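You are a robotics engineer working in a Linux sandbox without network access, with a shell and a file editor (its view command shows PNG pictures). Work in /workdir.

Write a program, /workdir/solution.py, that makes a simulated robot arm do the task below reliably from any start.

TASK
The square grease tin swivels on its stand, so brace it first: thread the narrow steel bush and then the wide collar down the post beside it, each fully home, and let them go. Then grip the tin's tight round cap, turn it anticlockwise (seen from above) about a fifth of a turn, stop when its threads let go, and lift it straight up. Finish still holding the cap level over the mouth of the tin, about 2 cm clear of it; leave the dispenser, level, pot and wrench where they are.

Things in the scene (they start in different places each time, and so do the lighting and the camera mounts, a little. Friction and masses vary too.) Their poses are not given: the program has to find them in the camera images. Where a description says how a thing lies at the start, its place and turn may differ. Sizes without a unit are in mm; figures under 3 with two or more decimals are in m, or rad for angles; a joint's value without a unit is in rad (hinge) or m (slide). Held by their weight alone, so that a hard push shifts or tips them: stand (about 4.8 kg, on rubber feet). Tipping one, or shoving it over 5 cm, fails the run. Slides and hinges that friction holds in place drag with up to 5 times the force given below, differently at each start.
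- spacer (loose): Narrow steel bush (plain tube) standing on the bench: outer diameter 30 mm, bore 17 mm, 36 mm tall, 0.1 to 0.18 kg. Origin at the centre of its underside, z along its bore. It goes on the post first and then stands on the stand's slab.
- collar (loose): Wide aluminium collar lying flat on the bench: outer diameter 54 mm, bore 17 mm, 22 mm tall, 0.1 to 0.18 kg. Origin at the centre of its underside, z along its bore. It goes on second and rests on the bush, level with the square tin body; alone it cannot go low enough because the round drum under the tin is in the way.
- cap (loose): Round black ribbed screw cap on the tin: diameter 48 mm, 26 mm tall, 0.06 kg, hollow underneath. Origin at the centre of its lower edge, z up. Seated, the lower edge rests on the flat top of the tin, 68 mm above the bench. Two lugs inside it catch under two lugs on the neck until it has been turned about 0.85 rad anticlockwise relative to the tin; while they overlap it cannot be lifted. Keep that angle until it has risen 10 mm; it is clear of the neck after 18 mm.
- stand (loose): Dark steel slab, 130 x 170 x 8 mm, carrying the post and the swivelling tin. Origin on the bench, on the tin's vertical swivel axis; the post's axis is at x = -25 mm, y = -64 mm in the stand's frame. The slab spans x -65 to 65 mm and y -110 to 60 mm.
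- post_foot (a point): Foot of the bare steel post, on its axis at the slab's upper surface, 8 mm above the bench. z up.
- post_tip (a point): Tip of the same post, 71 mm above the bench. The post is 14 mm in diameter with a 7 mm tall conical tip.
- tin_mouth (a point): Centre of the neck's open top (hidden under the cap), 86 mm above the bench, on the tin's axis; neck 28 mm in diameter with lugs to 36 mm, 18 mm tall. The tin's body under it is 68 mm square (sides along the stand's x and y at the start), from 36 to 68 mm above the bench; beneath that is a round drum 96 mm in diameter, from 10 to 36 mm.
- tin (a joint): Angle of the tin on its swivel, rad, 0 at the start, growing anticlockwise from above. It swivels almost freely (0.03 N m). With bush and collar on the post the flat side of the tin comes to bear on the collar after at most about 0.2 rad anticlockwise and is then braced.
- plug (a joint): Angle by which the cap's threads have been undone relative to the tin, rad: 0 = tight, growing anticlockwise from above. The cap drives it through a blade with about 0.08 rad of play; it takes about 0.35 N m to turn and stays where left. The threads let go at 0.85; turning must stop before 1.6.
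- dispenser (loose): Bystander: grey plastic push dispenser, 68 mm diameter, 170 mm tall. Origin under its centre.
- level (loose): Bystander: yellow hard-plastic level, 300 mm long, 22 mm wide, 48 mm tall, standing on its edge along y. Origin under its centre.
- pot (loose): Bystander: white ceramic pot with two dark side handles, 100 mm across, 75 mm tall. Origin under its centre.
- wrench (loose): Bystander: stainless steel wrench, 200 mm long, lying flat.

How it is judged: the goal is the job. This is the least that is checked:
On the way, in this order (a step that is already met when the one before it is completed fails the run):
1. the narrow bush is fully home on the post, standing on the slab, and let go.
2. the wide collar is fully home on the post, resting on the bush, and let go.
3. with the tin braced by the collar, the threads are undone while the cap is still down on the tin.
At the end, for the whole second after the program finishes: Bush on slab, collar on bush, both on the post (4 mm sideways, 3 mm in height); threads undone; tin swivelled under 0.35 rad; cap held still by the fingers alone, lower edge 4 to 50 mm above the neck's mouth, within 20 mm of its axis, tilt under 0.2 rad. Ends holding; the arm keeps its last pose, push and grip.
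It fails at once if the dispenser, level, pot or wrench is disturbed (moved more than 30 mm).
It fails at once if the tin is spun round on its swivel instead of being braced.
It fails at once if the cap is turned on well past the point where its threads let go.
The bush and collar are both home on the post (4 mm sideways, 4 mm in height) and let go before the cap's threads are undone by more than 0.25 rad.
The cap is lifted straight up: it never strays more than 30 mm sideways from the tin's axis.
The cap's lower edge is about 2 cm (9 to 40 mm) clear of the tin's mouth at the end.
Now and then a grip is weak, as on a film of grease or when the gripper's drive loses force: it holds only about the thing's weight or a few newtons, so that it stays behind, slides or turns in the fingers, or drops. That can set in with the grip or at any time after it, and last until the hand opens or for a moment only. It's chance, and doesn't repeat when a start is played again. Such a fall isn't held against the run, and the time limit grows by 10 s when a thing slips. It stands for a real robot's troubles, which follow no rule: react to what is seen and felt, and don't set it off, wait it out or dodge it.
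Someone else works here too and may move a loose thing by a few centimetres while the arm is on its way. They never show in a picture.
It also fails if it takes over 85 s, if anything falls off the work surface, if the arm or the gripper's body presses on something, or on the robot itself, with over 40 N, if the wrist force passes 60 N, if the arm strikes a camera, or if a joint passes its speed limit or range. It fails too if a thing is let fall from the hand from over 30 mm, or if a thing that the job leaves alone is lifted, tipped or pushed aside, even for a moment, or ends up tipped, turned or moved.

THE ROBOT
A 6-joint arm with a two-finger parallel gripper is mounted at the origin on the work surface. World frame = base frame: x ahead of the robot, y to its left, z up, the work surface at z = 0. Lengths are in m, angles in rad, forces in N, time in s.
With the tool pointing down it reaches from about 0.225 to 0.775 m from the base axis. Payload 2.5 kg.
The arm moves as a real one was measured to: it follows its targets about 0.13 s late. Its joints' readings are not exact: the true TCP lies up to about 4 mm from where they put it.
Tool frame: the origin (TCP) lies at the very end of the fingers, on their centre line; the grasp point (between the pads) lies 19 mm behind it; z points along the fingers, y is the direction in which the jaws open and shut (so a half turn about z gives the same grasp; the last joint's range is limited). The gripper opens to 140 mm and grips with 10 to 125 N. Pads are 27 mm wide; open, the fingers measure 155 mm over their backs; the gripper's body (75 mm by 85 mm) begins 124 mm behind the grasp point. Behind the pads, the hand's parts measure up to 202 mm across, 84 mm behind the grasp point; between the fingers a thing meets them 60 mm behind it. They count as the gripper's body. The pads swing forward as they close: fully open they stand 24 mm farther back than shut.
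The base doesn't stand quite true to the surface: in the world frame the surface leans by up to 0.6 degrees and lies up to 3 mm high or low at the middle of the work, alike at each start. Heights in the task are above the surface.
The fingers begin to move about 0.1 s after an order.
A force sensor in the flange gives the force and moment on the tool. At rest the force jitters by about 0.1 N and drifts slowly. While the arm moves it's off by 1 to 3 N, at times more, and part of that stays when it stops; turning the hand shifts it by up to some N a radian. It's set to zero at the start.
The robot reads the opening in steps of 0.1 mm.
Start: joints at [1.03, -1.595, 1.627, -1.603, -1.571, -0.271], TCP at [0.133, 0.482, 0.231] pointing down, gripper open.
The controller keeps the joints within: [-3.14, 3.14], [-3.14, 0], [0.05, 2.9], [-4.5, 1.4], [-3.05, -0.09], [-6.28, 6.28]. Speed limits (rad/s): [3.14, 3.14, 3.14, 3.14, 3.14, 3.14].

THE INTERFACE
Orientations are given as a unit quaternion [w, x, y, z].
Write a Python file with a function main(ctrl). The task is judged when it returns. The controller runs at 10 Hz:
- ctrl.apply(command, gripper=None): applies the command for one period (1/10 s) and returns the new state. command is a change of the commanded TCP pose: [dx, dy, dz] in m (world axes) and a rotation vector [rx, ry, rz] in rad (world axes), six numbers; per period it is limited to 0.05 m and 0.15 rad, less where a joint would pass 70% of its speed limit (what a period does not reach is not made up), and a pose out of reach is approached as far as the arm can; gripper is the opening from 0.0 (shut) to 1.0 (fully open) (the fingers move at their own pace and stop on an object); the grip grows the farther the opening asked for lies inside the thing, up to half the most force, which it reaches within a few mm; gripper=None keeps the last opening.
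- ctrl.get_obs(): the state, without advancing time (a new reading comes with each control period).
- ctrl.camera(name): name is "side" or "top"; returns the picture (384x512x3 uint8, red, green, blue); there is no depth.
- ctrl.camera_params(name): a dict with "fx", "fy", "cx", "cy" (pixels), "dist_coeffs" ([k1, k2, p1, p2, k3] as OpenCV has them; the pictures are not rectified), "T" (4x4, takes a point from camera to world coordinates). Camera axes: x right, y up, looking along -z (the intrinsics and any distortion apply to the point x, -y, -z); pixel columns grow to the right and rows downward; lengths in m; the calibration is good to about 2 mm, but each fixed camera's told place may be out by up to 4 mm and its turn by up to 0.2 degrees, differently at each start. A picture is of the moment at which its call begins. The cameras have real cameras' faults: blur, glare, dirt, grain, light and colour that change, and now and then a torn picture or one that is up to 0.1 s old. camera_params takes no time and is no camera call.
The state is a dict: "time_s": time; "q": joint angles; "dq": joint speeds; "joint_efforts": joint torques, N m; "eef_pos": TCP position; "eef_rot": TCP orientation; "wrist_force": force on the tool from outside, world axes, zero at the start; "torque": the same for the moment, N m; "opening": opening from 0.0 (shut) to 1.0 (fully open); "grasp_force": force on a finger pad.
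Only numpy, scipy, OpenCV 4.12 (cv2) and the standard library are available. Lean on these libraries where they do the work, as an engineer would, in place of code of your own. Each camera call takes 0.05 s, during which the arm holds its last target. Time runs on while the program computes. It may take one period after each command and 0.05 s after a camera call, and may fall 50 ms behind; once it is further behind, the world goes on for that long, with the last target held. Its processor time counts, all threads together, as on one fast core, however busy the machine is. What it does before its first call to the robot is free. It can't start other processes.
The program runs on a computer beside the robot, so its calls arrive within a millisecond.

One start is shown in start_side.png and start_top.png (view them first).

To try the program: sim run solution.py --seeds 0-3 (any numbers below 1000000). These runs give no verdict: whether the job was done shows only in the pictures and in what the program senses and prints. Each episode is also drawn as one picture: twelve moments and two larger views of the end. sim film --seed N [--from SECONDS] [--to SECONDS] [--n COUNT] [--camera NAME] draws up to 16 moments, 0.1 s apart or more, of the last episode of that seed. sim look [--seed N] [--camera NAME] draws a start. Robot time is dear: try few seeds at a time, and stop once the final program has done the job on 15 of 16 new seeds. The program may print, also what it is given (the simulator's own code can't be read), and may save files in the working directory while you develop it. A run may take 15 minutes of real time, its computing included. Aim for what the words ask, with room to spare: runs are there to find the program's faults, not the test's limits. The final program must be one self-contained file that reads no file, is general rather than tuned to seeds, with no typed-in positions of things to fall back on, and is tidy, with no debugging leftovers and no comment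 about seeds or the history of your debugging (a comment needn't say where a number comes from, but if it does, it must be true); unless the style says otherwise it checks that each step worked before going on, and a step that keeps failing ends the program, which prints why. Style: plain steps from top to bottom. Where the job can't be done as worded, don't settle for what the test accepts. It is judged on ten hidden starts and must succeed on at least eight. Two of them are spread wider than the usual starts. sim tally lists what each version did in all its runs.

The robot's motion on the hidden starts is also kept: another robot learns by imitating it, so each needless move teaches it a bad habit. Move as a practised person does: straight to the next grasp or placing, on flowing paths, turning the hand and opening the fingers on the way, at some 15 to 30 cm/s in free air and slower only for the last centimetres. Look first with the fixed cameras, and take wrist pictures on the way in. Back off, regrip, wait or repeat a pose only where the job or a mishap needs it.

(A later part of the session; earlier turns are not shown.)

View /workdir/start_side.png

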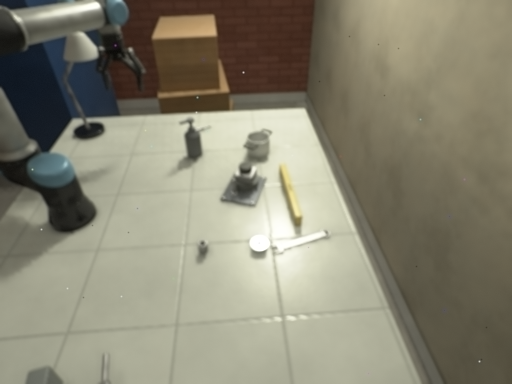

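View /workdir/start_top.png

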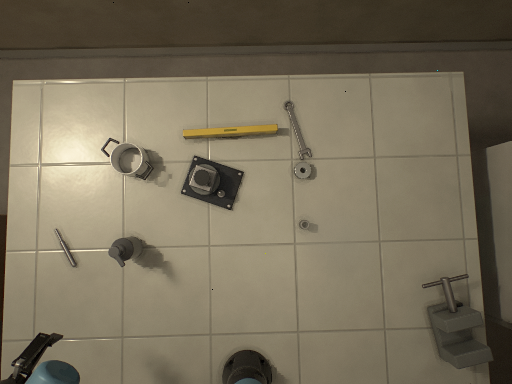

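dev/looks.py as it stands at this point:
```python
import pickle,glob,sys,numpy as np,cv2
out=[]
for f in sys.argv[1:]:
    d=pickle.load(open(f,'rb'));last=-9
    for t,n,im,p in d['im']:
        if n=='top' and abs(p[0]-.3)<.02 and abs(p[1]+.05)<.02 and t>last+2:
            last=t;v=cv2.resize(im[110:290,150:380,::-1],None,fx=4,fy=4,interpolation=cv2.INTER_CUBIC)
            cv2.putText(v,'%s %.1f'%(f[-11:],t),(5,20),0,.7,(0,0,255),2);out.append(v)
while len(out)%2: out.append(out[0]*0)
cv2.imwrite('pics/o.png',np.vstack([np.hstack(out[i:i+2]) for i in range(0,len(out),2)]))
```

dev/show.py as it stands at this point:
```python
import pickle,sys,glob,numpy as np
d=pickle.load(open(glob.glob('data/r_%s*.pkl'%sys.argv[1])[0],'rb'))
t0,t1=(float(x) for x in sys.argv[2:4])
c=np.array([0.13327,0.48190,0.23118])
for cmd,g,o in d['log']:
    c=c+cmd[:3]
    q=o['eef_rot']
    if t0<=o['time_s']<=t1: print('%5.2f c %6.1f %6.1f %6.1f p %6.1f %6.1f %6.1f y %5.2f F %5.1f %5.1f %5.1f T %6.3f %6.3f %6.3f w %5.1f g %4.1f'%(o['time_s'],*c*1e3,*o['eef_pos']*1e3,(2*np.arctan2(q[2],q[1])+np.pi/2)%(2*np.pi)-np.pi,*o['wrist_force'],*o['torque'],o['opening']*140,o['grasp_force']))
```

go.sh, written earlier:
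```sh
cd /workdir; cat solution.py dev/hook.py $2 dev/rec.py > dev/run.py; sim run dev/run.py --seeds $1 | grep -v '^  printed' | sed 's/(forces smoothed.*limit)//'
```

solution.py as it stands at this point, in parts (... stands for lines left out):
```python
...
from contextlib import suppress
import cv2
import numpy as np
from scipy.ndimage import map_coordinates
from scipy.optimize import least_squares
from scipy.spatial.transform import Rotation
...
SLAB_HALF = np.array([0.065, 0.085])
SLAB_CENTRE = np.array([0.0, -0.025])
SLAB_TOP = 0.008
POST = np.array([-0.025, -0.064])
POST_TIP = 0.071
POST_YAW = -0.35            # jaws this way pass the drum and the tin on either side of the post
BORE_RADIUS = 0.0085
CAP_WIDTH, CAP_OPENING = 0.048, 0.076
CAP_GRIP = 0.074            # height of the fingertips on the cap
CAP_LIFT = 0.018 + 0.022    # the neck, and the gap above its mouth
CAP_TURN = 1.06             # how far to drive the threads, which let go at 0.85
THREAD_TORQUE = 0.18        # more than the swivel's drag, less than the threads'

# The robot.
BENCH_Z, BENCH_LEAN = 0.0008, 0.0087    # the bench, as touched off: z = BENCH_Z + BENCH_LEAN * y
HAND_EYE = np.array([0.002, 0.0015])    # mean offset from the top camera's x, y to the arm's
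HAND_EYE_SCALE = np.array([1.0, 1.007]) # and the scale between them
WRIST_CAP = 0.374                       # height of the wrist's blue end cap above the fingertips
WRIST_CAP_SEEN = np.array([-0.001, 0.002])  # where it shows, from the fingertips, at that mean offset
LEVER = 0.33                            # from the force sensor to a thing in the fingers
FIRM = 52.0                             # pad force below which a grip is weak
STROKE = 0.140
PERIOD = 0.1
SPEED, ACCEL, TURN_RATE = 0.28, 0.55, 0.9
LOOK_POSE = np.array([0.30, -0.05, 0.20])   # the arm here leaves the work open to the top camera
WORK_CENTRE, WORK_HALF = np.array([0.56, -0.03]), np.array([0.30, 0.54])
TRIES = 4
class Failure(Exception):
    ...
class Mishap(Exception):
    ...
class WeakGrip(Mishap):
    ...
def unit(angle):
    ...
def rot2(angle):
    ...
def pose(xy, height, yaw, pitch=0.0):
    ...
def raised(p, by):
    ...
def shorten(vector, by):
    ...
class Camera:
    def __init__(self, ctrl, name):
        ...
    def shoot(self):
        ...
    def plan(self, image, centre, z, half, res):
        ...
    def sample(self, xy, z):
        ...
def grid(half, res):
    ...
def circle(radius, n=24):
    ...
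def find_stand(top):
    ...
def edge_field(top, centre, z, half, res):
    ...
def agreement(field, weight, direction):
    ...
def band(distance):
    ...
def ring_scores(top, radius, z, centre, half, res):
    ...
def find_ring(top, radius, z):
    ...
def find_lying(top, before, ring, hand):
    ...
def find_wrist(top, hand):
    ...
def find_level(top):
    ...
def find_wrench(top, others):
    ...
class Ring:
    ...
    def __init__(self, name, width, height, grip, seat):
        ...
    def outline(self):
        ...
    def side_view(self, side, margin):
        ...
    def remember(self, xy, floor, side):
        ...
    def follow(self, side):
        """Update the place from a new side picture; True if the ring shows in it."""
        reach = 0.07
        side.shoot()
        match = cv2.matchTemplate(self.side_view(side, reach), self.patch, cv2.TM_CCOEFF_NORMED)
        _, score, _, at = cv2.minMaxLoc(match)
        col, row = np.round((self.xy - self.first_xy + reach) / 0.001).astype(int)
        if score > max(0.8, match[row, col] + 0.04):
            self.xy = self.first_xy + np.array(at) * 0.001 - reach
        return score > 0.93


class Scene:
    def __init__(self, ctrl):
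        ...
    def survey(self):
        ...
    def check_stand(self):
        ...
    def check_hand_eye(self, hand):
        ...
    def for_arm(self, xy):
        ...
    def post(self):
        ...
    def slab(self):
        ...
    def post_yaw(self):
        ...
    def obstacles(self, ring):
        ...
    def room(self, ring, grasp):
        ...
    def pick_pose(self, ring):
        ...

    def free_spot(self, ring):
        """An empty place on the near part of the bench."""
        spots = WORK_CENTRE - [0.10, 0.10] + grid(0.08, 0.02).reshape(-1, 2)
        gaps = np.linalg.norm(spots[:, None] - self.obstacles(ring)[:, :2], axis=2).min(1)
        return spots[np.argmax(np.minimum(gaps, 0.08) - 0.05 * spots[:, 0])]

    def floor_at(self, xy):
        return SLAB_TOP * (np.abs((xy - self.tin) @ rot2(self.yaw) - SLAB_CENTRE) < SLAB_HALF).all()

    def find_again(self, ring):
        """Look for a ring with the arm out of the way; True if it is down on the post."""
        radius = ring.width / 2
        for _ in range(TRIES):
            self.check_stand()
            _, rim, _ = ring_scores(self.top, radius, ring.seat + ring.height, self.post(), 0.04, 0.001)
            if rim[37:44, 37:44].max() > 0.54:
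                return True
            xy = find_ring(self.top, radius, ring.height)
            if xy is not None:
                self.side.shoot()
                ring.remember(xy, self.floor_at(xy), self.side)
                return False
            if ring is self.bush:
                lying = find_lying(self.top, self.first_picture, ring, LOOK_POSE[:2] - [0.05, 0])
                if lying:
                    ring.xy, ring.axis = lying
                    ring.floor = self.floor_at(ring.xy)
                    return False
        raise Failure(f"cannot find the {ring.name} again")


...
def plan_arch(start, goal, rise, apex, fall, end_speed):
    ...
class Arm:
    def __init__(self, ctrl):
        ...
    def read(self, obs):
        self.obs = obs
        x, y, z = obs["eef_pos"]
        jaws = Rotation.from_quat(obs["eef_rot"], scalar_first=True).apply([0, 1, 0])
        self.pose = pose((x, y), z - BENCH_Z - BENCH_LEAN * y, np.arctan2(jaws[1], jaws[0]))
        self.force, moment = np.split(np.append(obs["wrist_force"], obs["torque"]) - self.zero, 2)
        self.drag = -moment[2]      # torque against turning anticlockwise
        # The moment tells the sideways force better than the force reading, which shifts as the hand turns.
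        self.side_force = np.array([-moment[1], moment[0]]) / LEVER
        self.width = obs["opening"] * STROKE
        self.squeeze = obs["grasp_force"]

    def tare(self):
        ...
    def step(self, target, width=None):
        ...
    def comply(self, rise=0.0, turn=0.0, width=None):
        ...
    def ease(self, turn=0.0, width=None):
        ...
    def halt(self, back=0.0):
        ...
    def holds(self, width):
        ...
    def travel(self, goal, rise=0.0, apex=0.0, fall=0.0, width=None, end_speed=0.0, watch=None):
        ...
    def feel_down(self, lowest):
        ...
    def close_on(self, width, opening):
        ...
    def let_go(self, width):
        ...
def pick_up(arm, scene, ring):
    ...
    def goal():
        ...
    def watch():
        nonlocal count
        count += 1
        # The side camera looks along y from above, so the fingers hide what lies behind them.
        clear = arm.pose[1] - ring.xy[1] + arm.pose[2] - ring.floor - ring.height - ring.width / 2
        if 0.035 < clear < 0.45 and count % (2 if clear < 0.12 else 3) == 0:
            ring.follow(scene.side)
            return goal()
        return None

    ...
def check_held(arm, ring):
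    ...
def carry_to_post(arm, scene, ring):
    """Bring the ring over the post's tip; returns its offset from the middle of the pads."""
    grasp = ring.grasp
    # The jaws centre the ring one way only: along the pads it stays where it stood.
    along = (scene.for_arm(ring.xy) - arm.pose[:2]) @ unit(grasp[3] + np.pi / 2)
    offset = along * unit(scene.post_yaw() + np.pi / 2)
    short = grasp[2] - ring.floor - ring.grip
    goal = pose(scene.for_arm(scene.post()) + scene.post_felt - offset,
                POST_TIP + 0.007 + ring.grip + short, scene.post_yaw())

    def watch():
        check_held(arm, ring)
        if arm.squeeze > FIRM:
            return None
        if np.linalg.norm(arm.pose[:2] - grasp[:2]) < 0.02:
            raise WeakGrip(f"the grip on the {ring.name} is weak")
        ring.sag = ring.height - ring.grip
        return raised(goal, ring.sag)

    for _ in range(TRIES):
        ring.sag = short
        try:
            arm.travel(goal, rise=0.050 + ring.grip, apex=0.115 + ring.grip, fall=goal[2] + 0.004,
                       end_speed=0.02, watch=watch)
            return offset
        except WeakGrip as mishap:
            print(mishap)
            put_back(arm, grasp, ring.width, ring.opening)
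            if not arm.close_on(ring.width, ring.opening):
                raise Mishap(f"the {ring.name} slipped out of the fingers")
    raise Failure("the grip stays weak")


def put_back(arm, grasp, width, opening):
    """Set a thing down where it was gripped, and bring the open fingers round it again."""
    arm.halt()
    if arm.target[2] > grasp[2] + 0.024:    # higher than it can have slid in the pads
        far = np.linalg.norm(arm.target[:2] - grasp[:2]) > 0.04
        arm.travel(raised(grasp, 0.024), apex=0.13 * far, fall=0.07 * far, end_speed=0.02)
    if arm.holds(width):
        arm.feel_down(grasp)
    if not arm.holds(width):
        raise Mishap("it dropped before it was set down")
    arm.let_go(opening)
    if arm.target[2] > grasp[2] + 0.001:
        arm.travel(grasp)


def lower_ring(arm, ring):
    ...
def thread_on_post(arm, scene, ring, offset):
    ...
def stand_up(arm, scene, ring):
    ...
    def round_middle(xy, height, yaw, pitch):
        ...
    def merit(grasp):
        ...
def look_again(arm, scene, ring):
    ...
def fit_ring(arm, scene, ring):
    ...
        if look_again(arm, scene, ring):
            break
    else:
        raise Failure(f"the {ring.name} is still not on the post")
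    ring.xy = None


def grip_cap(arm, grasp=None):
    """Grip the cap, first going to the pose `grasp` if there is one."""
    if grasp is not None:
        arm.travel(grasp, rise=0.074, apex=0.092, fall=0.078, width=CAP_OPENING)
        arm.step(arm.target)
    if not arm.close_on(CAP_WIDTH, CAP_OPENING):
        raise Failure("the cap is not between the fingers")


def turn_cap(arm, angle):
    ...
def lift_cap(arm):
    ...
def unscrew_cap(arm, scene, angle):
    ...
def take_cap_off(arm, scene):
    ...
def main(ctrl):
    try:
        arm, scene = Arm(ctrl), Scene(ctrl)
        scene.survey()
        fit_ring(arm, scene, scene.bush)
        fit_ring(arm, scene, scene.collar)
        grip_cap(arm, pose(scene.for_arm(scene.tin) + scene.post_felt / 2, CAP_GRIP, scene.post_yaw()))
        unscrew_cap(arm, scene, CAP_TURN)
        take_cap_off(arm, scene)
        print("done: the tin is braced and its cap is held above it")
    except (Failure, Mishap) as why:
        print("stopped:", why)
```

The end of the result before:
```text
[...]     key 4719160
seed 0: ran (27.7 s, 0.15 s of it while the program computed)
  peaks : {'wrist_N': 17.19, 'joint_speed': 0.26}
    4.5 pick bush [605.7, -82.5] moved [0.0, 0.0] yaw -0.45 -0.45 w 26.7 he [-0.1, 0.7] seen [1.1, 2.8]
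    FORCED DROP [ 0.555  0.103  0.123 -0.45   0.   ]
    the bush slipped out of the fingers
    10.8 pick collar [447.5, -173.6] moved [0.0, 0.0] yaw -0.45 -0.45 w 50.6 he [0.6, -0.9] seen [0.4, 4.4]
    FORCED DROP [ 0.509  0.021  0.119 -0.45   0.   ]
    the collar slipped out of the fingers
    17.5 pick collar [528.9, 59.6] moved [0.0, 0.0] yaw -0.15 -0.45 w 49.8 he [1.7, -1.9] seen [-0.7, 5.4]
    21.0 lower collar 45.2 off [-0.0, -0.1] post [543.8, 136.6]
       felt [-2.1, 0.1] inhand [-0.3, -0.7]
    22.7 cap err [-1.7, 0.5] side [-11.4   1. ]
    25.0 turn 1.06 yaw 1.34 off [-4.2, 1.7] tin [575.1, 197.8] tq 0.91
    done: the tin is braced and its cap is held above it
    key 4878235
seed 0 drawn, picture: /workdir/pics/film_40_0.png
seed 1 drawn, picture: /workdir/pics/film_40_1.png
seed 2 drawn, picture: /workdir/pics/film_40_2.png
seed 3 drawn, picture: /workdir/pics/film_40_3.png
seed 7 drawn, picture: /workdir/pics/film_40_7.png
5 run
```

```bash
cd /workdir; python3 dev/looks.py data/r_4715036.pkl data/r_4878235.pkl data/r_4814323.pkl; python3 dev/show.py 4814 0 50 | awk '{f=sqrt($13*$13+$14*$14+$15*$15); if(f>18)print}'; python3 dev/show.py 4814 37.4 38.6;python3 dev/show.py 4814 41 42.4
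```

View /workdir/pics/o.png

```text
17.68 c  380.0 -206.7   12.8 p  380.1 -206.4   16.1 y -0.00 F  -0.7  -5.8  26.4 T  4.983  0.391  0.291 w  25.1 g 65.2
17.77 c  380.1 -206.4   17.1 p  380.1 -206.2   16.1 y -0.00 F  -1.3  -5.1  30.5 T  6.275  0.455  0.410 w  25.1 g 65.4
27.43 c  472.8   15.2   22.9 p  473.0   15.1   24.7 y -0.64 F  -9.8   0.9  24.0 T  0.698  3.168 -0.047 w  26.0 g 63.3
27.52 c  473.1   15.1   25.0 p  473.2   15.1   24.7 y -0.64 F -12.0   0.7  27.1 T  0.837  4.051 -0.055 w  26.0 g 63.7
38.12 c  486.3  -57.1    5.3 p  486.2  -57.0    5.4 y -0.64 F  -9.3   4.6  16.4 T  2.660  3.970  0.142 w  59.7 g  7.9
38.23 c  485.0  -56.2    5.7 p  484.8  -55.7    5.9 y -0.64 F -24.9   9.9  39.3 T  4.753  9.171  0.413 w  51.6 g 63.3
38.38 c  485.0  -56.2    8.2 p  484.3  -55.4    6.4 y -0.64 F -14.8   6.1  18.9 T  2.930  5.331  0.211 w  51.5 g 62.2
37.42 c  486.3  -57.1   14.3 p  486.3  -57.0   16.9 y -0.64 F  -0.8   0.3   0.3 T -0.002 -0.016 -0.014 w  82.0 g  0.0
37.52 c  486.3  -57.1   12.3 p  486.3  -57.0   14.9 y -0.64 F  -0.7  -0.9   0.9 T -0.007 -0.025 -0.012 w  82.0 g  0.0
37.62 c  486.3  -57.1   10.3 p  486.3  -57.0   12.9 y -0.64 F   0.3  -1.4   1.3 T -0.002 -0.014 -0.007 w  82.0 g  0.0
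37.73 c  486.3  -57.1    8.3 p  486.3  -57.0   10.9 y -0.64 F  -0.4  -0.8   0.1 T -0.014 -0.019 -0.006 w  82.0 g  0.0
37.83 c  486.3  -57.1    6.3 p  486.3  -57.0    8.9 y -0.64 F   0.4  -1.1   0.6 T -0.007 -0.017 -0.011 w  82.0 g  0.0
37.92 c  486.3  -57.1    5.3 p  486.3  -57.0    7.0 y -0.64 F  -0.7  -1.5   0.8 T -0.008 -0.020 -0.020 w  82.0 g  0.0
38.02 c  486.3  -57.1    5.3 p  486.2  -57.0    5.8 y -0.64 F  -0.5  -1.1   0.5 T -0.006 -0.018 -0.019 w  82.0 g  0.0
38.12 c  486.3  -57.1    5.3 p  486.2  -57.0    5.4 y -0.64 F  -9.3   4.6  16.4 T  2.660  3.970  0.142 w  59.7 g  7.9
38.23 c  485.0  -56.2    5.7 p  484.8  -55.7    5.9 y -0.64 F -24.9   9.9  39.3 T  4.753  9.171  0.413 w  51.6 g 63.3
38.38 c  485.0  -56.2    8.2 p  484.3  -55.4    6.4 y -0.64 F -14.8   6.1  18.9 T  2.930  5.331  0.211 w  51.5 g 62.2
38.48 c  485.0  -56.2   15.6 p  484.8  -56.0    8.4 y -0.64 F  -0.0  -1.0  -3.2 T -0.028 -0.042 -0.016 w  51.3 g 62.0
38.58 c  485.0  -56.2   28.0 p  484.8  -56.1   14.6 y -0.64 F  -0.3  -0.7  -2.9 T  0.009 -0.002 -0.014 w  51.3 g 62.0
41.08 c  471.0   13.1   58.9 p  471.0   13.2   61.3 y -0.64 F   0.1  -1.5  -1.0 T -0.017  0.010 -0.009 w  51.2 g 62.0
41.17 c  471.0   13.1   56.9 p  470.9   13.1   59.3 y -0.64 F  -1.0  -0.9  -1.1 T -0.002 -0.026 -0.015 w  51.2 g 62.0
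41.27 c  471.0   13.1   54.9 p  470.9   13.1   57.4 y -0.64 F  -0.1  -0.8  -1.0 T  0.010 -0.014  0.002 w  51.2 g 62.0
41.38 c  471.0   13.1   52.9 p  470.9   13.1   55.4 y -0.64 F  -1.0  -0.8  -1.6 T  0.007 -0.016 -0.020 w  51.2 g 62.0
41.48 c  471.0   13.1   51.9 p  470.9   13.1   53.5 y -0.64 F  -0.0  -0.4  -2.0 T -0.001 -0.017 -0.005 w  51.2 g 62.0
41.58 c  471.0   13.1   50.9 p  470.9   13.1   52.2 y -0.64 F   0.5  -1.2  -1.6 T  0.013 -0.010 -0.009 w  51.2 g 62.0
41.67 c  471.0   13.1   49.9 p  470.9   13.1   51.1 y -0.64 F  -0.3  -0.6  -1.2 T  0.130 -0.015 -0.013 w  51.2 g 62.0
41.77 c  471.0   13.1   48.9 p  470.9   13.2   50.1 y -0.64 F  -1.0   0.4  -1.1 T  0.363 -0.020 -0.028 w  51.2 g 62.1
41.88 c  471.0   13.1   47.9 p  470.9   13.3   49.1 y -0.64 F  -0.9   0.8  -0.7 T  0.613  0.004 -0.020 w  51.2 g 62.1
41.98 c  471.0   13.2   46.9 p  471.1   13.3   48.3 y -0.64 F  -2.5   2.3   6.8 T  0.763  0.487 -0.026 w  51.3 g 62.6
42.08 c  471.1   13.3   48.7 p  471.3   13.4   48.1 y -0.64 F  -3.6   2.8  10.3 T  0.780  0.918 -0.035 w  51.3 g 62.9
42.17 c  471.1   13.3   48.7 p  471.2   13.5   48.5 y -0.64 F  -1.9   1.2   3.5 T  0.443  0.434 -0.029 w  51.3 g 62.4
42.27 c  471.1   13.3   48.7 p  471.1   13.4   48.6 y -0.64 F  -0.8  -1.0   0.9 T -0.006 -0.017 -0.026 w  73.5 g  0.0
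42.38 c  471.1   13.3   51.1 p  471.1   13.4   49.0 y -0.64 F  -0.1  -1.1   0.5 T  0.011 -0.031 -0.005 w  76.0 g  0.0
```

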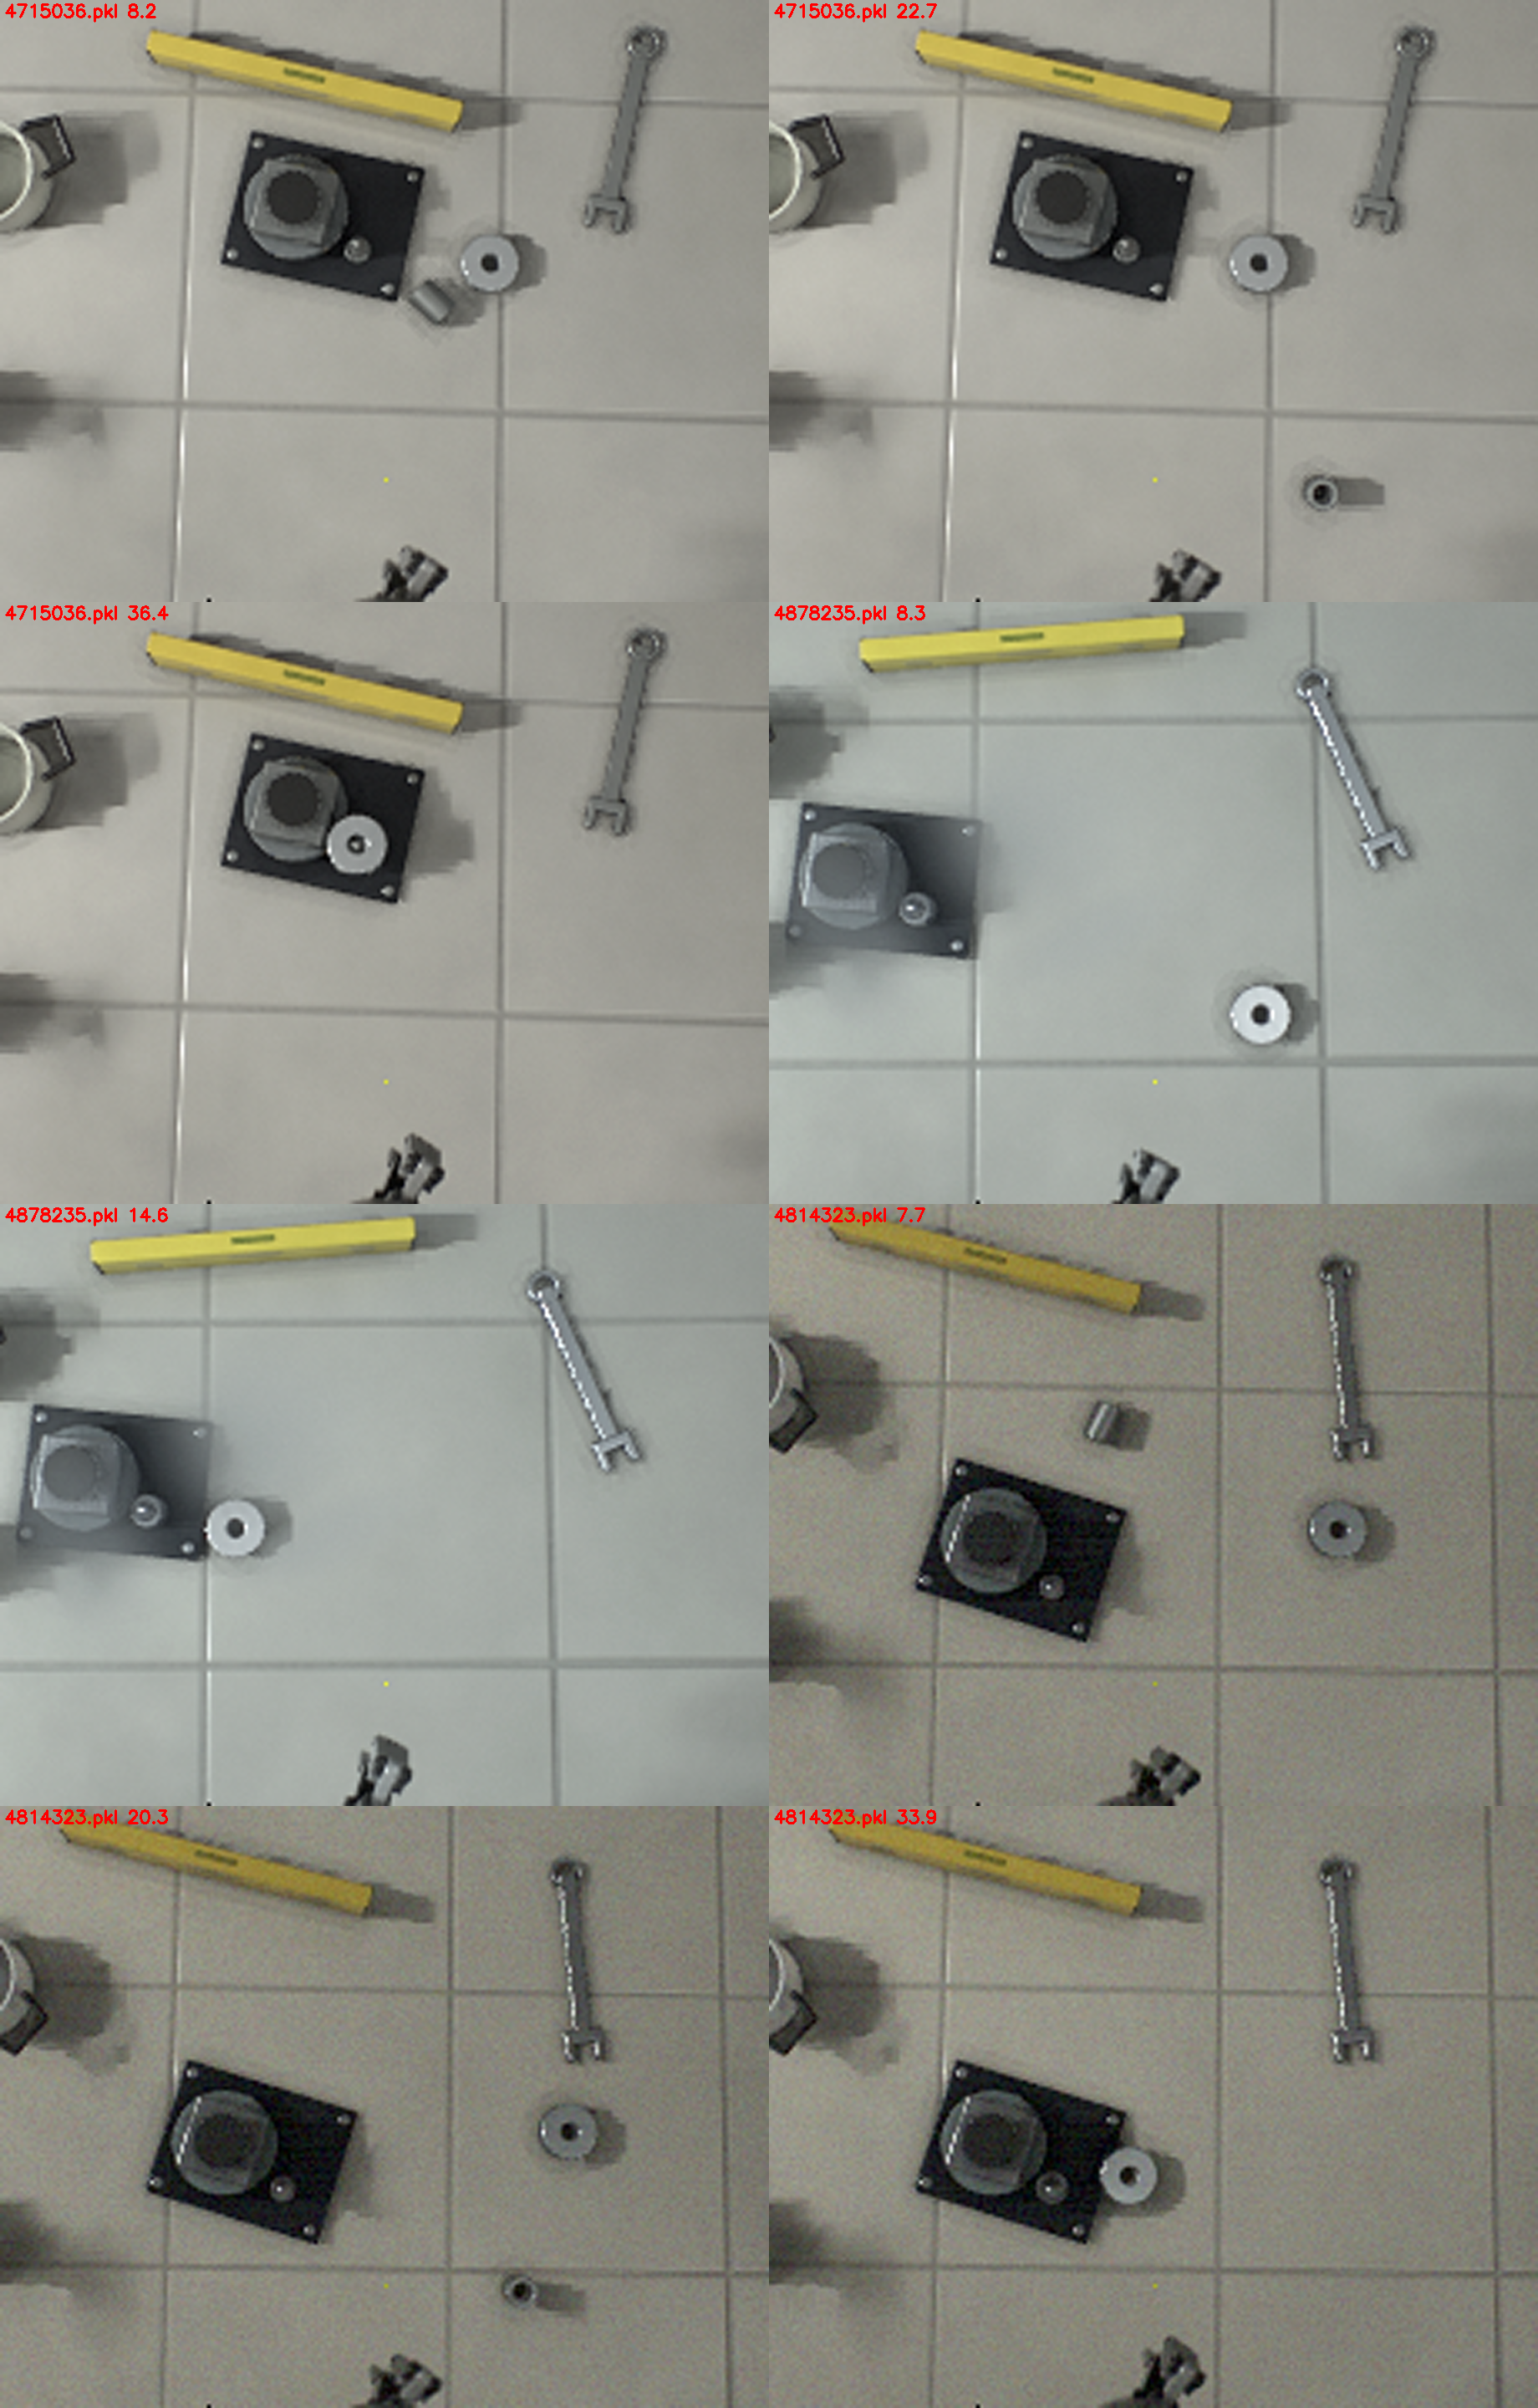

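```bash
cd /workdir; python3 - <<'E'
s=open('solution.py').read()
def rep(a,b):
    global s
    assert s.count(a)==1,(a,s.count(a));s=s.replace(a,b)
def cut(a,b,new):
    global s
    i=s.index(a);j=s.index(b,i);s=s[:i]+new+s[j:]
cut("    def floor_at","    def find_again",'''    def floor_at(self, xy, radius):
        """The height of what a ring here stands or leans on."""
        beyond = np.abs((xy - self.tin) @ rot2(self.yaw) - SLAB_CENTRE) - SLAB_HALF
        return SLAB_TOP * (np.linalg.norm(beyond.clip(0)) < radius - 0.003)

''')
rep("self.floor_at(xy), self","self.floor_at(xy, radius), self")
rep("self.floor_at(ring.xy)","self.floor_at(ring.xy, radius)")
rep("    short = grasp[2] - ring.floor - ring.grip\n","    short = grasp[2] - ring.grip    # by how much the fingers may have stopped short of their usual hold\n")
rep("        if score > max(0.8, match[row, col] + 0.04):","        if score > max(0.8, match[row, col] + 0.03, 1 - 0.35 * (1 - match[row, col])):")
rep("0.035 < clear < 0.45","0.035 < clear < 0.32")
rep("CAP_TURN = 1.06 ","CAP_TURN = 1.0  ")
cut("def grip_cap","def main",'''def grip_cap(arm):
    if not arm.close_on(CAP_WIDTH, CAP_OPENING):
        raise Failure("the cap is not between the fingers")


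def reach_for_cap(arm, xy, yaw):
    arm.travel(pose(xy, CAP_GRIP, yaw), rise=CAP_GRIP, apex=0.092, fall=CAP_GRIP + 0.004, width=CAP_OPENING)
    arm.step(arm.target)
    grip_cap(arm)


def turn_cap(arm, angle):
    """Drive the threads on by `angle`, or until the grip slips; returns how far they went.

    The torque is slight while the slack is taken up, climbs as the tin bears on the collar, and is
    steady while the threads turn: only the turning at that steady torque counts.
    """
    yaws, torques = [arm.pose[3]], [0.0]
    driven = slack = coming = 0.0
    while driven + coming < angle and slack < 0.65 and arm.squeeze > FIRM:
        arm.ease(turn=min(0.03 * len(yaws), 0.08))
        if arm.drag > 3.0:
            raise Failure("the cap is jammed")
        yaws.append(arm.pose[3])
        torques.append(arm.drag)
        turns, loaded = np.diff(yaws), np.array(torques) > THREAD_TORQUE
        slack = turns[~loaded[1:]].sum()
        if loaded.sum() > 2:
            steady = loaded & (torques > np.median(np.array(torques)[loaded]) - 0.13)
            driven = turns[steady[:-1] & steady[1:]].sum()
            coming = (arm.target[3] - arm.pose[3]) * steady[-1]
    arm.ease()
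    # Let the twist out of the fingers, or the cap would bind and then spring round as it rises.
    for _ in range(6):
        if arm.drag < 0.27:
            break
        arm.ease(turn=-0.075 * arm.drag)
    return driven + coming * (arm.squeeze > FIRM)


def unscrew_cap(arm, scene, angle):
    for _ in range(2 * TRIES):
        angle -= turn_cap(arm, angle)
        if angle < 0.05:
            return
        print("the cap slips in the fingers")
        arm.let_go(CAP_OPENING)
        if arm.target[3] + angle > scene.post_yaw() + 1.9:      # the hand would wind too far round
            reach_for_cap(arm, arm.target[:2], scene.post_yaw())
        else:
            grip_cap(arm)
    raise Failure("the cap does not turn")


def lift_cap(arm):
    """Lift the cap straight up, feeling for its lugs at first; False if they still catch."""
    seat = arm.target
    for share in (0.02, 0.04, 0.07, 0.11, 0.2, 0.35, 0.56, 0.78, 0.93, 1, 1, 1, 1):
        arm.comply(seat[2] + share * CAP_LIFT - arm.target[2])
        if arm.force[2] < -19:
            arm.step(pose(arm.target, seat[2], seat[3]))
            return False
        if arm.squeeze < FIRM or not arm.holds(CAP_WIDTH):
            raise Mishap("the grip on the cap gives way")
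    return True


def take_cap_off(arm, scene):
    for _ in range(2 * TRIES):
        grasp = arm.target
        try:
            if lift_cap(arm):
                return
        except Mishap as mishap:
            print(mishap)
            with suppress(Mishap):
                put_back(arm, grasp, CAP_WIDTH, CAP_OPENING)
            if arm.width < CAP_WIDTH:       # the cap dropped back onto the tin
                arm.let_go(CAP_OPENING)
                arm.travel(raised(grasp, 0.010), end_speed=0.02)
                arm.feel_down(grasp)
            grip_cap(arm)
        else:
            print("the cap's lugs still catch")
            unscrew_cap(arm, scene, 0.35)
    raise Failure("the cap does not come off")


''')
rep("grip_cap(arm, pose(scene.for_arm(scene.tin) + scene.post_felt / 2, CAP_GRIP, scene.post_yaw()))","reach_for_cap(arm, scene.for_arm(scene.tin) + scene.post_felt / 2, scene.post_yaw())")
rep("    if arm.target[2] > grasp[2] + 0.024:    #","    if arm.holds(width) and arm.target[2] > grasp[2] + 0.024:   #")
rep("                arm.travel(raised(grasp, 0.010), end_speed=0.02)\n                arm.feel_down(grasp)\n","                arm.travel(grasp)\n")
rep('''        self.pose = pose((x, y), z - BENCH_Z - BENCH_LEAN * y, np.arctan2(jaws[1], jaws[0]))''','''        self.pose = pose((x, y), z - BENCH_Z - BENCH_LEAN * y, np.arctan2(jaws[1], jaws[0]))''')
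open('solution.py','w').write(s)
E
cat > dev/d2.py <<'E'

_lift=lift_cap;_turn=turn_cap;_st={}
def _force(arm,at,w):
    n=[0];ap=arm.ctrl.apply
    def apply(c,g=None):
        n[0]+=1
        if n[0]==at: g=w/STROKE;print('FORCED LOOSE',arm.pose.round(3))
        if n[0]==at+2: g=(CAP_WIDTH-0.014)/STROKE if g is None else g
        return ap(c,g)
    arm.ctrl.apply=apply
def _key(): return int(abs(_S['s'].top.pos[0])*1e7)
_P={4740551:(10,11),4826413:(7,7),5104004:(15,3)}
def lift_cap(arm):
    if 'l' not in _st: _st['l']=1;_force(arm,_P[_key()][1],0.054)
    return _lift(arm)
def turn_cap(arm,a):
    if 't' not in _st: _st['t']=1;_force(arm,_P[_key()][0],0.050)
    return _turn(arm,a)
E
bash dev/go.sh 4-6 dev/d2.py | grep -v -e pick -e lower -e felt
```

```text
seed 4: ran (23.9 s, 0.1 s of it while the program computed)
  peaks : {'wrist_N': 14.15, 'joint_speed': 0.3}
    16.9 cap err [1.0, 0.7] side [-3.1  0.3]
    FORCED LOOSE [ 0.521  0.021  0.075 -0.099  0.   ]
    18.1 turn 0.16 yaw 0.78 off [0.2, 2.0] tin [516.4, 21.5] tq 0.93
    the cap slips in the fingers
    18.6 cap err [0.3, 2.0] side [-4.2  0.3]
    20.6 turn 0.9 yaw 1.78 off [-0.9, 2.3] tin [516.4, 21.5] tq 0.95
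    FORCED LOOSE [0.52  0.021 0.11  1.102 0.   ]
    the grip on the cap gives way
    stopped: the cap is not between the fingers
    key 4740551
seed 5: ran (25.4 s, 0.1 s of it while the program computed)
  peaks : {'wrist_N': 15.65, 'joint_speed': 0.25}
    19.3 cap err [1.7, 0.6] side [-0.7  0. ]
    19.6 turn 0.0 yaw 0.07 off [1.4, 0.6] tin [587.5, 119.9] tq 0.08
    the cap slips in the fingers
    FORCED LOOSE [ 0.592  0.124  0.074 -0.414  0.   ]
    20.2 cap err [1.7, 0.7] side [-0.6  0.2]
    22.5 turn 1.06 yaw 1.29 off [-1.5, 0.4] tin [587.5, 119.9] tq 1.07
    FORCED LOOSE [0.589 0.123 0.082 0.738 0.   ]
    the grip on the cap gives way
    stopped: the cap is not between the fingers
    key 4826413
seed 6: ran (25.9 s, 0.1 s of it while the program computed)
  peaks : {'wrist_N': 18.96, 'joint_speed': 0.32}
    17.9 cap err [-1.1, 0.7] side [-9.6  0.8]
    FORCED LOOSE [0.641 0.185 0.075 0.507 0.   ]
    19.6 turn 0.56 yaw 1.18 off [-4.2, 1.9] tin [638.9, 181.1] tq 1.1
    the cap slips in the fingers
    20.1 cap err [-4.1, 1.8] side [-2.5 -0.9]
    21.7 turn 0.5 yaw 1.75 off [-5.0, 1.4] tin [638.9, 181.1] tq 1.1
    FORCED LOOSE [0.64  0.185 0.076 1.278 0.   ]
    the grip on the cap gives way
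    22.3 cap err [-4.6, 1.3] side [-4.9 -2.7]
    the grip on the cap gives way
    23.2 cap err [-4.9, 1.3] side [-2.4 -1.7]
    done: the tin is braced and its cap is held above it
    key 5104004
seed 4 drawn, picture: /workdir/pics/film_43_4.png
seed 5 drawn, picture: /workdir/pics/film_43_5.png
seed 6 drawn, picture: /workdir/pics/film_43_6.png
3 run
```

```bash
cd /workdir; python3 dev/show.py 4740 17.7 19.2;echo; python3 dev/show.py 4740 20.3 25; echo; python3 dev/show.py 4826 22.8 26; echo;python3 dev/show.py 5104 21.5 24;  sim film --seed 4 --from 21.4 --to 23.9 --n 8
```

View /workdir/pics/film_43_4.png

```text
17.70 c  520.8   20.4   75.6 p  520.8   20.4   75.7 y -0.18 F  -0.3   3.0   2.6 T  0.702  0.401 -0.900 w  44.8 g 61.9
17.80 c  520.7   20.5   75.7 p  520.8   20.5   75.7 y -0.10 F  -0.7   1.7   3.5 T  0.573  0.396 -0.925 w  44.8 g 61.9
17.90 c  520.6   20.6   75.8 p  520.6   20.7   75.7 y -0.02 F  -0.3   2.4   0.4 T  0.463  0.218 -0.929 w  44.8 g 61.8
18.00 c  520.6   20.7   75.8 p  520.6   20.7   75.7 y  0.06 F   1.6  -0.0  -0.8 T -0.006 -0.040  0.001 w  50.0 g  0.0
18.10 c  520.6   20.7   75.8 p  520.5   20.7   75.7 y  0.13 F   2.1  -1.0   0.3 T -0.012 -0.061  0.024 w  50.0 g  0.0
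18.20 c  520.6   20.7   75.8 p  520.6   20.7   76.1 y  0.15 F  -2.0  -0.7   8.2 T  0.176  1.301 -0.109 w  44.1 g 61.2
18.30 c  520.6   20.7   75.8 p  520.6   20.8   75.8 y  0.16 F   1.4  -1.4  -0.6 T -0.034 -0.059  0.004 w  66.5 g  0.0
18.40 c  520.6   20.7   75.8 p  520.5   20.7   75.8 y  0.16 F   2.0  -1.2  -0.2 T -0.046 -0.064  0.017 w  75.9 g  0.0
18.50 c  520.6   20.7   75.8 p  520.6   20.7   75.8 y  0.16 F   1.9  -1.2  -0.3 T -0.040 -0.081  0.003 w  53.7 g  0.0
18.60 c  520.6   20.7   75.8 p  520.6   20.7   76.2 y  0.16 F  -2.2  -0.8   8.4 T  0.072  1.324 -0.051 w  44.2 g 61.1
18.70 c  520.2   20.7   76.0 p  520.6   20.7   76.2 y  0.17 F  -1.9  -0.5   6.9 T  0.105  0.983 -0.068 w  44.2 g 61.2
18.80 c  519.9   20.8   76.2 p  520.4   20.7   76.3 y  0.19 F   0.9  -0.6   3.2 T  0.004  0.219 -0.097 w  44.1 g 61.4
18.90 c  519.9   20.8   76.2 p  520.2   20.7   76.3 y  0.24 F   2.5  -2.1   1.4 T -0.082 -0.413 -0.303 w  44.1 g 61.7
19.00 c  519.9   20.8   76.2 p  520.1   20.7   76.3 y  0.31 F   2.7  -0.7   1.0 T -0.017 -0.370 -0.644 w  44.1 g 61.8
19.10 c  520.0   20.8   76.3 p  520.1   20.8   76.3 y  0.39 F   3.2  -0.5  -0.1 T  0.110 -0.260 -0.880 w  44.1 g 62.0
19.20 c  520.0   20.8   76.3 p  520.0   20.8   76.3 y  0.47 F   2.2  -0.9   0.6 T  0.166 -0.132 -0.904 w  44.1 g 62.0

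20.30 c  519.5   21.0   76.5 p  519.4   20.9   76.4 y  1.27 F   3.2  -1.5   0.7 T -0.034  0.244 -0.803 w  44.1 g 61.9
20.40 c  519.4   21.0   76.5 p  519.4   21.0   76.4 y  1.23 F   4.7  -0.7  -0.3 T -0.098  0.046 -0.500 w  44.1 g 61.8
20.50 c  519.4   21.0   76.5 p  519.4   21.0   76.4 y  1.18 F   3.3  -1.7   0.3 T -0.186 -0.068 -0.287 w  44.1 g 61.7
20.60 c  519.4   21.0   76.5 p  519.4   20.9   76.4 y  1.14 F   4.3  -2.1  -0.4 T -0.246 -0.146 -0.169 w  44.1 g 61.7
20.70 c  519.4   21.0   77.3 p  519.4   20.9   76.5 y  1.11 F   4.7  -1.5  -2.7 T -0.334 -0.392 -0.122 w  44.1 g 61.9
20.80 c  519.5   21.0   78.1 p  519.3   20.9   76.9 y  1.10 F   5.1  -2.3  -3.8 T -0.415 -0.550 -0.111 w  44.1 g 62.1
20.90 c  519.6   20.9   79.3 p  519.3   20.9   77.7 y  1.10 F   4.5  -2.0  -3.6 T -0.422 -0.430 -0.098 w  44.1 g 62.1
21.00 c  519.6   20.8   80.9 p  519.4   20.9   78.8 y  1.10 F   3.4  -1.1  -3.5 T -0.335 -0.242 -0.079 w  44.1 g 62.2
21.10 c  519.7   20.8   84.5 p  519.4   20.8   80.4 y  1.10 F   2.7  -0.8  -2.4 T -0.289 -0.131 -0.057 w  44.1 g 62.2
21.20 c  519.7   20.8   90.5 p  519.4   20.8   83.8 y  1.10 F   3.8  -1.3  -1.3 T -0.283  0.005 -0.013 w  44.1 g 62.3
21.30 c  519.7   20.8   98.9 p  519.4   20.8   89.2 y  1.10 F   3.8  -1.2  -1.1 T -0.251 -0.010 -0.018 w  44.1 g 62.3
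21.40 c  519.7   20.8  107.7 p  519.6   20.8   96.8 y  1.10 F   4.3  -0.6  -1.4 T -0.022 -0.144 -0.022 w  44.1 g 62.4
21.50 c  519.7   20.8  113.7 p  519.7   20.8  104.9 y  1.10 F   2.8   0.2  -1.0 T -0.015 -0.110 -0.020 w  44.1 g 62.4
21.60 c  519.7   20.8  116.5 p  519.7   20.8  111.4 y  1.10 F   3.8  -0.8  -0.2 T -0.013 -0.133 -0.011 w  44.1 g 62.4
21.70 c  519.7   20.8  116.5 p  519.7   20.8  115.0 y  1.10 F   4.1  -0.6   0.3 T -0.003 -0.164 -0.014 w  44.1 g 62.4
21.80 c  519.7   20.8  116.5 p  519.7   20.8  116.2 y  1.10 F   4.1  -0.4   0.6 T -0.028 -0.128 -0.018 w  53.9 g  0.0
21.90 c  519.7   20.8  116.2 p  519.7   20.8  116.4 y  1.10 F   4.2  -0.4   0.3 T -0.005 -0.129  0.004 w  54.0 g  0.0
22.00 c  519.7   20.8  116.2 p  519.7   20.8  116.3 y  1.10 F   4.4  -0.3   0.3 T -0.012 -0.149 -0.016 w  34.7 g  0.0
22.10 c  519.7   20.8  116.2 p  519.7   20.9  116.2 y  1.10 F   4.3  -0.3   0.4 T -0.007 -0.148 -0.006 w  34.0 g  0.0
22.20 c  519.7   20.8  116.2 p  519.8   20.9  116.2 y  1.10 F   4.3  -0.3   0.2 T -0.010 -0.133 -0.009 w  34.0 g  0.0
22.30 c  519.7   20.8  116.2 p  519.8   20.9  116.2 y  1.10 F   4.3  -0.1   0.2 T -0.017 -0.155 -0.007 w  34.0 g  0.0
22.40 c  519.7   20.8  116.2 p  519.8   20.8  116.2 y  1.10 F   4.2  -0.1   0.4 T -0.003 -0.147  0.001 w  56.3 g  0.0
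22.50 c  519.7   20.8  116.2 p  519.7   20.9  116.2 y  1.10 F   4.4  -0.0   0.4 T -0.010 -0.154  0.001 w  75.7 g  0.0

22.80 c  588.8  123.6   79.6 p  588.7  123.5   78.1 y  0.74 F   1.0  -2.1  -3.2 T -0.295 -0.607 -0.129 w  44.6 g 62.1
22.90 c  588.9  123.5   81.2 p  588.7  123.5   79.1 y  0.74 F   0.2  -2.3  -3.6 T -0.260 -0.365 -0.104 w  44.6 g 62.1
23.00 c  588.9  123.5   84.8 p  588.7  123.4   80.8 y  0.74 F  -0.0  -2.0  -3.9 T -0.188 -0.185 -0.093 w  44.6 g 62.2
23.10 c  588.9  123.5   90.8 p  588.8  123.5   84.1 y  0.74 F  -0.4  -2.4  -2.4 T -0.101 -0.024 -0.023 w  44.6 g 62.3
23.20 c  588.9  123.5   99.2 p  588.9  123.5   89.7 y  0.74 F  -1.1  -1.3  -1.0 T -0.105  0.010  0.014 w  44.6 g 62.3
23.30 c  588.9  123.5  108.0 p  588.9  123.5   97.2 y  0.74 F  -3.2  -1.9  -1.3 T -0.126  0.098 -0.044 w  53.9 g  0.0
23.40 c  588.9  123.5   97.2 p  589.4  123.5  103.5 y  0.74 F  -1.1  -2.5   2.8 T -0.169  0.060 -0.021 w  54.0 g  0.0
23.50 c  588.9  123.5   97.2 p  589.0  123.5   99.9 y  0.74 F  -1.1  -1.6  -0.1 T -0.158  0.067 -0.026 w  34.7 g  0.0
23.60 c  588.9  123.5   97.1 p  588.8  123.5   97.7 y  0.74 F  -1.7  -2.4  -0.2 T -0.136  0.055 -0.027 w  34.0 g  0.0
23.70 c  588.9  123.5   97.1 p  588.9  123.5   97.2 y  0.74 F  -1.5  -2.6  -0.0 T -0.163  0.065 -0.015 w  34.0 g  0.0
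23.80 c  588.9  123.5   97.1 p  588.9  123.5   97.1 y  0.74 F  -1.1  -2.7   0.2 T -0.181  0.061 -0.026 w  34.0 g  0.0
23.90 c  588.9  123.5   97.1 p  588.9  123.5   97.1 y  0.74 F  -1.2  -2.7   0.3 T -0.172  0.080 -0.019 w  56.3 g  0.0
24.00 c  588.9  123.5   97.1 p  588.9  123.5   97.1 y  0.74 F  -1.1  -2.9  -0.0 T -0.177  0.058 -0.020 w  75.7 g  0.0

21.50 c  639.9  184.3   77.8 p  640.1  184.4   78.0 y  1.38 F  -2.4  -0.7  -0.0 T  0.244 -0.737 -0.340 w  44.2 g 61.8
21.60 c  640.1  184.4   77.8 p  640.1  184.4   77.9 y  1.34 F  -1.9  -1.6  -0.2 T  0.243 -0.574 -0.274 w  44.2 g 61.8
21.70 c  640.2  184.5   77.8 p  640.2  184.5   77.9 y  1.31 F  -4.1  -0.6   1.2 T  0.140 -0.120 -0.249 w  44.2 g 61.9
21.80 c  640.2  184.5   78.6 p  640.2  184.5   78.0 y  1.28 F  -3.8  -0.8  -1.3 T  0.133 -0.137 -0.196 w  44.2 g 61.8
21.90 c  640.2  184.5   79.4 p  640.1  184.5   78.2 y  1.28 F  -3.2  -0.6  -5.2 T  0.100 -0.394 -0.237 w  44.2 g 62.1
22.00 c  640.3  184.5   80.6 p  639.9  184.4   78.5 y  1.28 F  -1.7  -0.3  -8.8 T  0.143 -0.816 -0.251 w  44.1 g 62.8
22.10 c  640.5  184.5   82.2 p  640.2  184.5   80.2 y  1.28 F  -5.6  -0.5   0.0 T -0.001  0.133  0.093 w  53.9 g  0.0
22.20 c  640.2  184.5   80.2 p  640.4  184.5   81.4 y  1.28 F  -5.0  -1.1   0.9 T -0.035  0.107  0.056 w  54.0 g  0.0
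22.30 c  640.2  184.5   80.2 p  640.6  184.3   81.7 y  1.28 F  -9.4  -3.3  14.2 T -0.911  1.718  0.015 w  44.2 g 61.7
22.40 c  639.7  184.2   81.0 p  640.6  184.2   81.7 y  1.28 F  -8.4  -3.0  12.3 T -0.777  1.279  0.011 w  44.2 g 61.6
22.50 c  639.4  184.0   81.8 p  640.3  184.1   81.7 y  1.27 F  -3.8  -2.4  -1.3 T -0.241 -0.249 -0.056 w  45.0 g 48.4
22.60 c  640.3  184.1   81.6 p  639.7  184.1   81.5 y  1.28 F  -5.4  -1.0  -0.9 T  0.046  0.170  0.043 w  48.2 g  2.8
22.70 c  640.2  184.5   80.2 p  640.0  184.2   81.5 y  1.28 F  -5.4  -1.3  -0.7 T -0.200  0.241  0.063 w  48.3 g  2.2
22.80 c  640.2  184.5   80.2 p  640.1  184.2   80.7 y  1.28 F  -5.4  -1.7   0.2 T -0.336  0.232  0.049 w  48.4 g  2.2
22.90 c  640.2  184.5   80.2 p  640.1  184.5   80.3 y  1.28 F  -5.3  -1.0   0.3 T -0.044  0.134  0.068 w  70.8 g  0.0
23.00 c  640.2  184.5   80.2 p  640.2  184.5   80.2 y  1.28 F  -5.1  -1.3   0.4 T -0.036  0.133  0.076 w  76.0 g  0.0
23.10 c  640.2  184.5   80.2 p  640.2  184.5   80.3 y  1.28 F  -5.0  -1.4   0.4 T -0.040  0.129  0.058 w  53.7 g  0.0
23.20 c  640.2  184.5   80.2 p  640.3  184.3   80.7 y  1.28 F  -7.3  -3.0   6.8 T -0.620  0.936  0.027 w  44.3 g 61.9
23.30 c  640.0  184.3   81.0 p  640.3  184.3   80.8 y  1.28 F  -6.1  -2.9   4.1 T -0.576  0.535  0.045 w  44.3 g 61.7
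23.40 c  639.9  184.2   81.8 p  640.0  184.1   80.9 y  1.28 F  -4.7  -2.8  -0.5 T -0.380  0.030  0.031 w  44.3 g 61.8
23.50 c  639.9  184.2   83.0 p  640.0  184.1   81.6 y  1.28 F  -5.0  -2.4  -1.0 T -0.336 -0.076  0.055 w  44.3 g 61.8
23.60 c  639.9  184.2   84.6 p  639.9  184.1   82.6 y  1.28 F  -4.1  -2.5  -0.2 T -0.285 -0.075  0.049 w  44.3 g 61.8
23.70 c  639.9  184.2   88.2 p  639.9  184.1   84.3 y  1.28 F  -4.2  -2.6  -0.7 T -0.264 -0.098  0.027 w  44.3 g 61.8
23.80 c  640.0  184.2   94.2 p  639.9  184.1   87.6 y  1.28 F  -4.9  -1.4  -0.7 T -0.209  0.076  0.066 w  44.3 g 61.8
23.90 c  640.0  184.2  102.6 p  639.8  184.1   92.9 y  1.28 F  -5.4  -3.0  -2.0 T -0.239  0.246  0.012 w  44.3 g 61.8
24.00 c  640.0  184.2  111.4 p  639.9  184.1  100.5 y  1.28 F  -3.9  -0.7  -1.5 T -0.039  0.125  0.059 w  44.3 g 61.9
picture: /workdir/pics/part_2_4.png
```

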